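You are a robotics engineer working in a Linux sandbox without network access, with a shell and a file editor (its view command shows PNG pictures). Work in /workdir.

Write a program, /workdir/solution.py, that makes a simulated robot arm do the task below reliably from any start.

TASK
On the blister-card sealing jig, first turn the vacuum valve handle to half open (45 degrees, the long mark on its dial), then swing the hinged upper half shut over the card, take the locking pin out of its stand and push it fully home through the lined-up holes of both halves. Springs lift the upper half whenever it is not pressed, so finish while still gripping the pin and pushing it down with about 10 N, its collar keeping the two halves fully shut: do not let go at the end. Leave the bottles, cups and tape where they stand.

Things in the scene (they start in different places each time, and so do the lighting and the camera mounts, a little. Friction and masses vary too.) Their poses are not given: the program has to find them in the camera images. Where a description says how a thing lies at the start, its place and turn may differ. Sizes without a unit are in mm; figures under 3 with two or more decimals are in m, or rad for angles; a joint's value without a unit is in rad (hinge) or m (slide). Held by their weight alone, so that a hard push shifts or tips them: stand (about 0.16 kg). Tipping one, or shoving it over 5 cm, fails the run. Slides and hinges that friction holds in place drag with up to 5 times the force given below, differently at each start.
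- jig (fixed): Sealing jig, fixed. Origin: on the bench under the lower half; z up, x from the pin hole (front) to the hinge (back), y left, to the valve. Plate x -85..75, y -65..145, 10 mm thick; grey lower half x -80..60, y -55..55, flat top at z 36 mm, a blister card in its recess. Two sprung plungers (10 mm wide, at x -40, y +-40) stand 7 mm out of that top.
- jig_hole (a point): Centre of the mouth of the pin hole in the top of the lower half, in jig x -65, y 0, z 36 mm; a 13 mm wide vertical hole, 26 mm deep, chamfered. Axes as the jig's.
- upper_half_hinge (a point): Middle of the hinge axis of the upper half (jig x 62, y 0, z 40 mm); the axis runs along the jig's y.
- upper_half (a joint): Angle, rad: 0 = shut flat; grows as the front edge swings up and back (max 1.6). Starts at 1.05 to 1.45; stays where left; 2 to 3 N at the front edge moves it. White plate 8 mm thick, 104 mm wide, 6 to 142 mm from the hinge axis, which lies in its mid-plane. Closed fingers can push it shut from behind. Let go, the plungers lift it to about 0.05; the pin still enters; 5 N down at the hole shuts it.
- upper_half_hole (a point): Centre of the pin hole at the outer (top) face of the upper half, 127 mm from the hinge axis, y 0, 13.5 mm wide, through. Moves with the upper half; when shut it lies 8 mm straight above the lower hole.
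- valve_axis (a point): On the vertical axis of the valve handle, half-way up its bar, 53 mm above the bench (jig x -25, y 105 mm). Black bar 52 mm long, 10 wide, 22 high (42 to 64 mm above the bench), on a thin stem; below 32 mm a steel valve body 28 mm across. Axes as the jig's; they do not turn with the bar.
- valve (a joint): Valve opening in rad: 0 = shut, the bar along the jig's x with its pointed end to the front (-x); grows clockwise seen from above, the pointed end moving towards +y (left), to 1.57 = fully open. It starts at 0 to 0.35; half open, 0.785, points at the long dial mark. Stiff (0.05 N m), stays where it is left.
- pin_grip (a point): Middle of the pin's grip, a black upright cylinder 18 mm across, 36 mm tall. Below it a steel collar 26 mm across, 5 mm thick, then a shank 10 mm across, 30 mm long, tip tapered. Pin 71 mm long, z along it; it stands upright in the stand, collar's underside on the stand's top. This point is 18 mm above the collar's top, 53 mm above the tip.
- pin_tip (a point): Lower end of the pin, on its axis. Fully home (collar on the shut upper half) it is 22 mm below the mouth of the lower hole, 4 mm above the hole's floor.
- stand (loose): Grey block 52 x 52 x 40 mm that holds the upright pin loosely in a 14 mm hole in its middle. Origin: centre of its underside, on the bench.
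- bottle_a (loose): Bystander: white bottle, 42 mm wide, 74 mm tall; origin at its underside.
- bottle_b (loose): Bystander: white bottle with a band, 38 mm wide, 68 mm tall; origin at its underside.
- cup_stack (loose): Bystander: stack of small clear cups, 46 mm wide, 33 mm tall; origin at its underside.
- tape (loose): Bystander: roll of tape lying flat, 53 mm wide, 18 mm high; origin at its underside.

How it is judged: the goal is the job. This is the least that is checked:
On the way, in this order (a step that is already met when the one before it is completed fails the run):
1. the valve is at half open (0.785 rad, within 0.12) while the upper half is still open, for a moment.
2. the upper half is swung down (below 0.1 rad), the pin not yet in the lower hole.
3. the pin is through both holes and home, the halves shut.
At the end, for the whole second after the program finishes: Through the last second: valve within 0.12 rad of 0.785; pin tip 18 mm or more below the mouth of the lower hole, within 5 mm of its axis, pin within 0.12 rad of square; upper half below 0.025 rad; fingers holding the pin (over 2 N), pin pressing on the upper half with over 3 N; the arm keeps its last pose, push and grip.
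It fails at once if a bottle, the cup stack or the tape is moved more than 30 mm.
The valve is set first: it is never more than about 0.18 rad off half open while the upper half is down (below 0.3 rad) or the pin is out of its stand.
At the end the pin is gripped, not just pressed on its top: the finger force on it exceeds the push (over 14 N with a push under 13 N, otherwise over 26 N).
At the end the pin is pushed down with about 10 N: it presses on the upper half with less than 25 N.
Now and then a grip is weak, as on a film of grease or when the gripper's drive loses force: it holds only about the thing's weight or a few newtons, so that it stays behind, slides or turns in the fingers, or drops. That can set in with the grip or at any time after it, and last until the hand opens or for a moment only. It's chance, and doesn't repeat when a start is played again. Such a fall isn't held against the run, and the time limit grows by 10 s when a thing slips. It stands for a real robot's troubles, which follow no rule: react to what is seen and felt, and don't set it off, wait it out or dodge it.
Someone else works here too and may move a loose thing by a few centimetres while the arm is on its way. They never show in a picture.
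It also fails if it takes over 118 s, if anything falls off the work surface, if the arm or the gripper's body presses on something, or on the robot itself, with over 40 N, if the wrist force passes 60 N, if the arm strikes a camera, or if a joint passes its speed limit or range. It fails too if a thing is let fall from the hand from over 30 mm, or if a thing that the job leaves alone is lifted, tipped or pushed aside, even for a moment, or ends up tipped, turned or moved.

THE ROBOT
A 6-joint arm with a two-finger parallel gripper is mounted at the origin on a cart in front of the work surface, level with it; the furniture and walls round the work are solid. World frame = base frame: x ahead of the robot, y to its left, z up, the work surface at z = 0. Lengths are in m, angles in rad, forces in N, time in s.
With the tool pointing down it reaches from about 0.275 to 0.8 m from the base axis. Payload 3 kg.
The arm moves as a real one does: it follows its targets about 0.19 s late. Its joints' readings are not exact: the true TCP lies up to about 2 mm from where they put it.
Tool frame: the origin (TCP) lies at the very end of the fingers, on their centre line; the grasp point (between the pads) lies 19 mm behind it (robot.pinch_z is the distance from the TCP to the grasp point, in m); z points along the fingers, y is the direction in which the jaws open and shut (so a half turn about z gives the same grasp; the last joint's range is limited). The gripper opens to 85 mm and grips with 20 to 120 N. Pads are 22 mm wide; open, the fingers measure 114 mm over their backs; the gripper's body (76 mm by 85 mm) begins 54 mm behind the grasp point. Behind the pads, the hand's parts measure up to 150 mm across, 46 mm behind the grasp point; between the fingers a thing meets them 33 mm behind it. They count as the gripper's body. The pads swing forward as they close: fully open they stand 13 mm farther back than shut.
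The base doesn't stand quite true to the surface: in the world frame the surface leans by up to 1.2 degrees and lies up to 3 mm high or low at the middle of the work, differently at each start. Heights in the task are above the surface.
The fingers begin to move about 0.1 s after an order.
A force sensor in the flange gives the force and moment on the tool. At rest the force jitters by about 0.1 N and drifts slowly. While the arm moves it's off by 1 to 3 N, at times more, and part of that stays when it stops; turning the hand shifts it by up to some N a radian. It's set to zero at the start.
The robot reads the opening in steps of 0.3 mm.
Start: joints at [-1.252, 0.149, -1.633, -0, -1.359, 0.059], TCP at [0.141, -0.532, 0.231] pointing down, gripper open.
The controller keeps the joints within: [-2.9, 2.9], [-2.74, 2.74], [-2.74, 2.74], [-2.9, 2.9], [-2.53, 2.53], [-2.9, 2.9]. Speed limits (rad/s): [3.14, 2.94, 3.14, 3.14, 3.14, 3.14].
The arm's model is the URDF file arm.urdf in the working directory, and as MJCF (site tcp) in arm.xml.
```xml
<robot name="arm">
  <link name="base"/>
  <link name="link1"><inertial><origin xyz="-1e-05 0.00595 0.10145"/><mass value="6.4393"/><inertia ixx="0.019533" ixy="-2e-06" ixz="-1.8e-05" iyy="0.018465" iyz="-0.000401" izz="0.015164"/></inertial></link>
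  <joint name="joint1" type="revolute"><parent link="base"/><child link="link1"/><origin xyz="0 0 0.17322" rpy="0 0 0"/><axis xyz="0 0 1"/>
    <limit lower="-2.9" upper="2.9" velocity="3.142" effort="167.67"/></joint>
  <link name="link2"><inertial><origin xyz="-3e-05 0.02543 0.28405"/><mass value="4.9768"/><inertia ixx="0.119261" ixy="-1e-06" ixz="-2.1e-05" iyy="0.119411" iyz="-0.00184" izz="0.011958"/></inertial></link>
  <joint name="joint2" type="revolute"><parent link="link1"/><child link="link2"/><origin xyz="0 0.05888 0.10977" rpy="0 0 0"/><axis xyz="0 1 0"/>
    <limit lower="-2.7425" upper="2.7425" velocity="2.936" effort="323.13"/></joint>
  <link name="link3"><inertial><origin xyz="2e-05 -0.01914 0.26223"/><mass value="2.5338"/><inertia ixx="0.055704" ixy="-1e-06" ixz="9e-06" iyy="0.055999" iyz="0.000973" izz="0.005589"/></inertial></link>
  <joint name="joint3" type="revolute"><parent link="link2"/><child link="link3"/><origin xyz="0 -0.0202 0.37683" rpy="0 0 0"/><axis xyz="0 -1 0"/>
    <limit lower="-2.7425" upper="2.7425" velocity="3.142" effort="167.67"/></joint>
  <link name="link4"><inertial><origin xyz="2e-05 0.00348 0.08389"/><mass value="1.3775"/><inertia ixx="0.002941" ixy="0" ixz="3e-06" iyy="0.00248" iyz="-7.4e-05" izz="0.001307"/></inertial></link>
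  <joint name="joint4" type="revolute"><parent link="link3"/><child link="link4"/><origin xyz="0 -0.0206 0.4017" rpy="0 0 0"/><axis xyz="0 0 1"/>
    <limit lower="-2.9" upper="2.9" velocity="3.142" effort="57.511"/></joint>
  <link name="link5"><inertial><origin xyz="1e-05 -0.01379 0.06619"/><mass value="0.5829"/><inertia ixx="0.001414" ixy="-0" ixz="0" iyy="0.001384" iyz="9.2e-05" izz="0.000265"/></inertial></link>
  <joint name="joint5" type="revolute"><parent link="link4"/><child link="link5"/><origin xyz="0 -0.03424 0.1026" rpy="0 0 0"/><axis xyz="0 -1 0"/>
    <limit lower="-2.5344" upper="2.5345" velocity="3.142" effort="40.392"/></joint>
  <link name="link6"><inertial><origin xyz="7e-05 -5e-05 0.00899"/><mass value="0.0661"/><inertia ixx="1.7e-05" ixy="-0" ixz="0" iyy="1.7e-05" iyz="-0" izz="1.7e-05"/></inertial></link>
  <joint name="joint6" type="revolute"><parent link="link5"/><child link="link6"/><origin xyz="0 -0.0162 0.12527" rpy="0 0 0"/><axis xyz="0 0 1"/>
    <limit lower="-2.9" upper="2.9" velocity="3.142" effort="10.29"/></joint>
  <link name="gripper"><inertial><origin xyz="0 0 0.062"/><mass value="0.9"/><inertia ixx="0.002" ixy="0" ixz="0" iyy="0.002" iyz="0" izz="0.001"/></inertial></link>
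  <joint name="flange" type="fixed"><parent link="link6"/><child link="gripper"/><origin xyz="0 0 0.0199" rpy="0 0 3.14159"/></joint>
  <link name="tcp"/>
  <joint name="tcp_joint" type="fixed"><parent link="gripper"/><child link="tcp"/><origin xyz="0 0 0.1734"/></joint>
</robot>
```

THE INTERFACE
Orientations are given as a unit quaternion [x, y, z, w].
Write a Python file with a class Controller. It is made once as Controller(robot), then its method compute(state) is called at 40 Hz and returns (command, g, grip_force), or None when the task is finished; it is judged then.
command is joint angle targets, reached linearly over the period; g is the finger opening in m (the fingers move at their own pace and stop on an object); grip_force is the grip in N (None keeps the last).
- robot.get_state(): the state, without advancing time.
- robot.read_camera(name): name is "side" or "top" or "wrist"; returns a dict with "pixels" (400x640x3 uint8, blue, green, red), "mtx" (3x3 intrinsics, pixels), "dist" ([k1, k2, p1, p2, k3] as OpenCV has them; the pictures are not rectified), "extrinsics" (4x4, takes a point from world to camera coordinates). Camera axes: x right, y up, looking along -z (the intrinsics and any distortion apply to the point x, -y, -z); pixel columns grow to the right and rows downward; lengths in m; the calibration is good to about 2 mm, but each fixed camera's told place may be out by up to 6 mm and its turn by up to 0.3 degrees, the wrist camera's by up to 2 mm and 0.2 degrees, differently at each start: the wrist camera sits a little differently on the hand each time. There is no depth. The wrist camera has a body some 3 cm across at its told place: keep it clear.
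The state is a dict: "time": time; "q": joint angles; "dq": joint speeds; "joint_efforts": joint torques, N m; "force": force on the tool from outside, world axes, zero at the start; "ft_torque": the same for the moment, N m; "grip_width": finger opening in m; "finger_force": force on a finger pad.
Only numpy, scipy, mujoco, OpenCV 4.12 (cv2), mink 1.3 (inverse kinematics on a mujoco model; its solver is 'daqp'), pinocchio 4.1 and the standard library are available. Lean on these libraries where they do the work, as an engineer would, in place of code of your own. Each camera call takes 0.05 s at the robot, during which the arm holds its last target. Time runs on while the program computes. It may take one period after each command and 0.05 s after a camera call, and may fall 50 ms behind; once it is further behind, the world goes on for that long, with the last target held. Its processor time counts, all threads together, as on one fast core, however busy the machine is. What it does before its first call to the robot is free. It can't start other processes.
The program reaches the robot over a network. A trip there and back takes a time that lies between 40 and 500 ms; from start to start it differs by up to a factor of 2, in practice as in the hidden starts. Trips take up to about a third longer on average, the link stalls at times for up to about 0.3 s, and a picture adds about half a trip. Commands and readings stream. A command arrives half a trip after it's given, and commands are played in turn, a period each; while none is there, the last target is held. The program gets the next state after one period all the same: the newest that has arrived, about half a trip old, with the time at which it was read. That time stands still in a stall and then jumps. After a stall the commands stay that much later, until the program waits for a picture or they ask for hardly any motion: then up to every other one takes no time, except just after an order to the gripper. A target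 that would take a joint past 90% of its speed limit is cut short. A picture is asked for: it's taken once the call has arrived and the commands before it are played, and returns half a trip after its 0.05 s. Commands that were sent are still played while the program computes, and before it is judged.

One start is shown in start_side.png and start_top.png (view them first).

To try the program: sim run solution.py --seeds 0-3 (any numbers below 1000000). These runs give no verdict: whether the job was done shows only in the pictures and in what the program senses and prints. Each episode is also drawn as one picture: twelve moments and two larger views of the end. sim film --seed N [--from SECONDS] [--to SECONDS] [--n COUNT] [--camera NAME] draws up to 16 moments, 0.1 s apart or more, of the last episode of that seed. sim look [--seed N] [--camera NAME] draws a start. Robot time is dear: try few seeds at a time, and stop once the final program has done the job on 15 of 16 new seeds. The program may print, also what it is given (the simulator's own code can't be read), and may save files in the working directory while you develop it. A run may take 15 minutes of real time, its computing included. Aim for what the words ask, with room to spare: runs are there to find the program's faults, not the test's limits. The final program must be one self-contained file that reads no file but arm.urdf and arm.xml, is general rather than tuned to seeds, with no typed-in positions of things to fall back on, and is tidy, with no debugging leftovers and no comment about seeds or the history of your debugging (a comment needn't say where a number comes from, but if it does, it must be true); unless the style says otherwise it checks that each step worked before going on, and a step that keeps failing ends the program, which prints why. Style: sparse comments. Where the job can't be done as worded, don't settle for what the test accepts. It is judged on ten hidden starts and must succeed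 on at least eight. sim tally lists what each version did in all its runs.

```bash
cd /workdir; ls -la; cat arm.xml; sim --help; nproc
```

View /workdir/start_side.png

View /workdir/start_top.png

```text
total 828
drwxr-xr-x  3 agent agent   4096 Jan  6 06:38 .
drwxr-xr-x 23 root  root    4096 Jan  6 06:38 ..
-rw-r--r--  1 agent agent   3056 Jan  1  1970 arm.urdf
-rw-r--r--  1 agent agent   2088 Jan  1  1970 arm.xml
drwxr-xr-x  2 agent agent   4096 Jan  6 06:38 pics
-rw-r--r--  1 agent agent 397741 Jan  1  1970 start_side.png
-rw-r--r--  1 agent agent 422246 Jan  1  1970 start_top.png
<mujoco model="arm">
  <compiler angle="radian" eulerseq="XYZ"/>
  <worldbody>
    <body name="link1" pos="0 0 0.17322" euler="0 0 0">
      <joint name="joint1" axis="0 0 1" range="-2.9 2.9" armature="4.55"/>
      <inertial pos="-1e-05 0.00595 0.10145" mass="6.4393" fullinertia="0.019533 0.018465 0.015164 -2e-06 -1.8e-05 -0.000401"/>
      <body name="link2" pos="0 0.05888 0.10977" euler="0 0 0">
        <joint name="joint2" axis="0 1 0" range="-2.7425 2.7425" armature="12"/>
        <inertial pos="-3e-05 0.02543 0.28405" mass="4.9768" fullinertia="0.119261 0.119411 0.011958 -1e-06 -2.1e-05 -0.00184"/>
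        <body name="link3" pos="0 -0.0202 0.37683" euler="0 0 0">
          <joint name="joint3" axis="0 -1 0" range="-2.7425 2.7425" armature="4.21"/>
          <inertial pos="2e-05 -0.01914 0.26223" mass="2.5338" fullinertia="0.055704 0.055999 0.005589 -1e-06 9e-06 0.000973"/>
          <body name="link4" pos="0 -0.0206 0.4017" euler="0 0 0">
            <joint name="joint4" axis="0 0 1" range="-2.9 2.9" armature="0.82"/>
            <inertial pos="2e-05 0.00348 0.08389" mass="1.3775" fullinertia="0.002941 0.00248 0.001307 0 3e-06 -7.4e-05"/>
            <body name="link5" pos="0 -0.03424 0.1026" euler="0 0 0">
              <joint name="joint5" axis="0 -1 0" range="-2.5344 2.5345" armature="0.581"/>
              <inertial pos="1e-05 -0.01379 0.06619" mass="0.5829" fullinertia="0.001414 0.001384 0.000265 -0 0 9.2e-05"/>
              <body name="link6" pos="0 -0.0162 0.12527" euler="0 0 0">
                <joint name="joint6" axis="0 0 1" range="-2.9 2.9" armature="0.038"/>
                <inertial pos="7e-05 -5e-05 0.00899" mass="0.0661" fullinertia="1.7e-05 1.7e-05 1.7e-05 -0 0 -0"/>
                <body name="gripper" pos="0 0 0.0199" euler="0 0 3.14159">
                  <inertial pos="0 0 0.062" mass="0.9" diaginertia="0.002 0.002 0.001"/>
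                  <site name="tcp" pos="0 0 0.1734"/>
                </body>
              </body>
            </body>
          </body>
        </body>
      </body>
    </body>
  </worldbody>
</mujoco>usage: sim [-h] {run,look,film,tally} ...

positional arguments:
  {run,look,film,tally}

options:
  -h, --help            show this help message and exit
4
```

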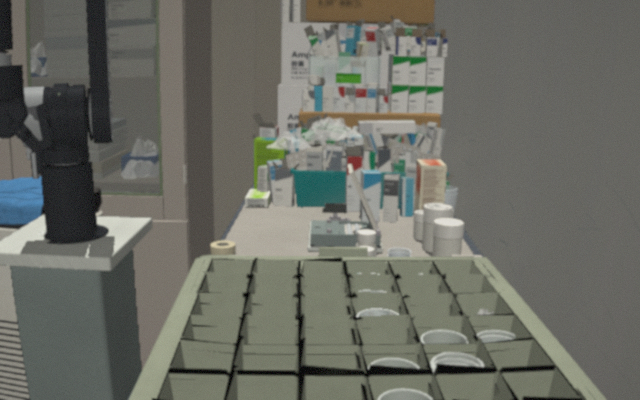

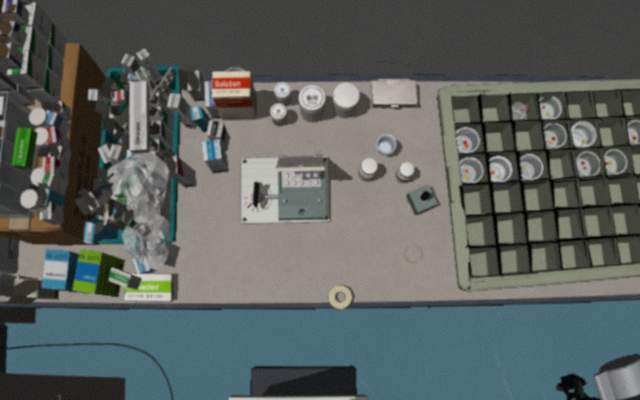

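```bash
cd /workdir; sim run --help; sim look --help; sim film --help; sim tally --help; for s in 0 1 2 3 4 5; do sim look --seed $s --camera top; done; sim look --seed 0 --camera wrist; ls pics; python -c "import matplotlib; print('mpl')"; python -V
```

```text
usage: sim run [-h] [--seeds SEEDS] [--film] program

positional arguments:
  program

options:
  -h, --help     show this help message and exit
  --seeds SEEDS
  --film
usage: sim look [-h] [--seed SEED] [--camera CAMERA]

options:
  -h, --help       show this help message and exit
  --seed SEED
  --camera CAMERA
usage: sim film [-h] [--seed SEED] [--from START] [--to STOP] [--n N]
                [--camera CAMERA]

options:
  -h, --help       show this help message and exit
  --seed SEED
  --from START
  --to STOP
  --n N
  --camera CAMERA
usage: sim tally [-h] [program]

positional arguments:
  program

options:
  -h, --help  show this help message and exit
picture: /workdir/pics/look_1.png
picture: /workdir/pics/look_2.png
picture: /workdir/pics/look_3.png
picture: /workdir/pics/look_4.png
picture: /workdir/pics/look_5.png
picture: /workdir/pics/look_6.png
picture: /workdir/pics/look_7.png
look_1.png
look_2.png
look_3.png
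look_4.png
look_5.png
look_6.png
look_7.png
Python 3.13.15
Traceback (most recent call last):
  File "<string>", line 1, in <module>
    import matplotlib; print('mpl')
    ^^^^^^^^^^^^^^^^^
ModuleNotFoundError: No module named 'matplotlib'
```

```bash
cd /workdir; python -c "
import cv2,numpy as np
ims=[cv2.imread(f'pics/look_{i}.png') for i in range(1,7)]
print(ims[0].shape)
ims=[cv2.resize(i[50:330,180:500],None,fx=2,fy=2,interpolation=cv2.INTER_CUBIC) for i in ims]
cv2.imwrite('m.png',np.vstack([np.hstack(ims[:3]),np.hstack(ims[3:])]))"
```

View /workdir/m.png

View /workdir/pics/look_7.png

```text
(400, 640, 3)
```

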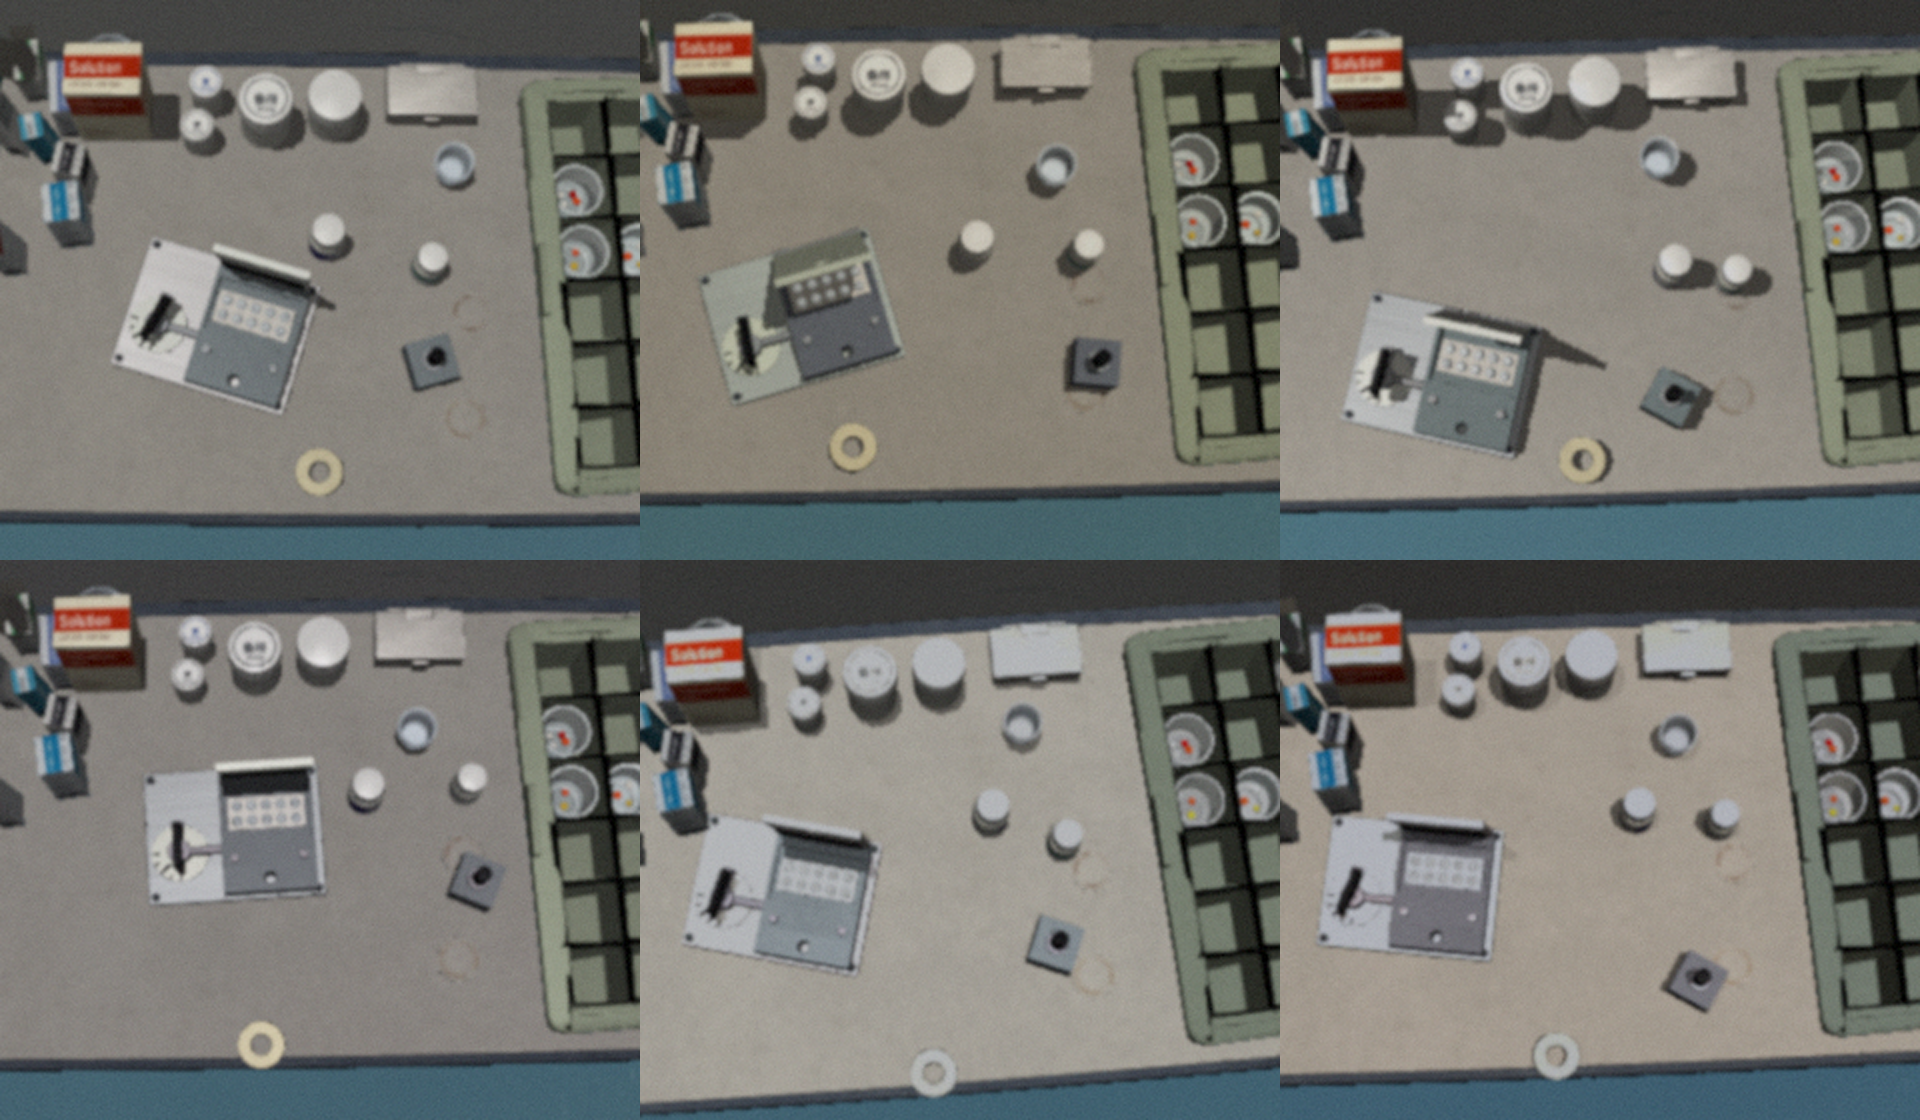

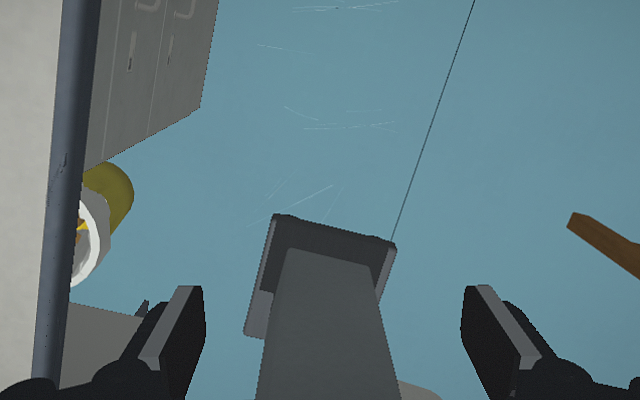

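```bash
cd /workdir; mkdir -p dev data; cat > dev/probe0.py <<'E'
import numpy as np, mujoco, pickle
np.set_printoptions(precision=4,suppress=True,linewidth=150)
class Controller:
    def __init__(s,robot):
        s.r=robot
        print([a for a in dir(robot) if not a.startswith('_')], robot.pinch_z)
    def compute(s,st):
        print(st)
        m=mujoco.MjModel.from_xml_path('arm.xml');d=mujoco.MjData(m);d.qpos[:]=st['q'];mujoco.mj_kinematics(m,d)
        T=np.eye(4);T[:3,:3]=d.site_xmat[0].reshape(3,3);T[:3,3]=d.site_xpos[0];print(T)
        for n in ('top','side','wrist'):
            c=s.r.read_camera(n);print(n,s.r.get_state()['time'],c.keys(),c['mtx'],c['dist'],np.linalg.inv(c['extrinsics']),sep='\n')
        print(np.linalg.inv(T)@np.linalg.inv(c['extrinsics']))
        return None
E
sim run dev/probe0.py --seeds 0
```

```text
seed 0: ran (2.45 s)
  peaks (forces smoothed over 0.04 s; joint_speed as a share of its limit): {'wrist_N': 0.02, 'joint_speed': 0.0}
  printed:
    ['Unreachable', 'get_state', 'pinch_z', 'read_camera'] 0.0187
    {'time': 0.0, 'q': array([-1.2521,  0.1496, -1.6335,  0.0001, -1.3595,  0.0589]), 'dq': array([ 0.0009, -0.0005, -0.002 , -0.0008, -0.0018, -0.0001]), 'joint_efforts': array([ -0.1053, -34.2492,  20.2194,  -0.7125,   0.0142,   0.0077]), 'force': array([0., 0., 0.]), 'ft_torque': array([-0.    , -0.0006,  0.0004]), 'finger_force': 0.0, 'grip_width': 0.08550500000000001}
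    [[ 0.2569 -0.9664 -0.0003  0.1412]
     [-0.9664 -0.2569  0.001  -0.5313]
     [-0.001  -0.     -1.      0.2308]
     [ 0.      0.      0.      1.    ]]
    top
    0.2667
    dict_keys(['pixels', 'mtx', 'dist', 'extrinsics'])
    [[608.8827   0.     311.5252]
     [  0.     608.8827 201.7208]
     [  0.       0.       1.    ]]
    [-0.1639  0.      0.      0.      0.    ]
    [[ 0.0026  0.981  -0.1942  0.3337]
     [-1.      0.0008 -0.009  -0.0528]
     [-0.0087  0.1942  0.9809  1.4121]
     [ 0.      0.      0.      1.    ]]
    side
    0.6583
    dict_keys(['pixels', 'mtx', 'dist', 'extrinsics'])
    [[623.5817   0.     316.3905]
     [  0.     623.5817 193.7079]
     [  0.       0.       1.    ]]
    [-0.2013  0.      0.      0.      0.    ]
    [[ 0.9997  0.0221  0.0059  0.5787]
     [ 0.0017  0.1871 -0.9823 -1.351 ]
     [-0.0228  0.9821  0.187   0.3714]
     [ 0.      0.      0.      1.    ]]
    wrist
    1.0417
    dict_keys(['pixels', 'mtx', 'dist', 'extrinsics'])
    [[448.2682   0.     315.9232]
     [  0.     448.2682 193.7907]
     [  0.       0.       1.    ]]
    [0.0109 0.     0.     0.     0.    ]
    [[-0.9666  0.2428  0.082   0.1677]
     [-0.2563 -0.9146 -0.3127 -0.61  ]
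     [-0.001  -0.3232  0.9463  0.3738]
     [ 0.      0.      0.      1.    ]]
    [[-0.0006  0.9467  0.3222  0.0827]
     [ 1.      0.0003  0.0011 -0.0054]
     [ 0.001   0.3222 -0.9467 -0.1431]
     [ 0.      0.      0.      1.    ]]
1 run
```

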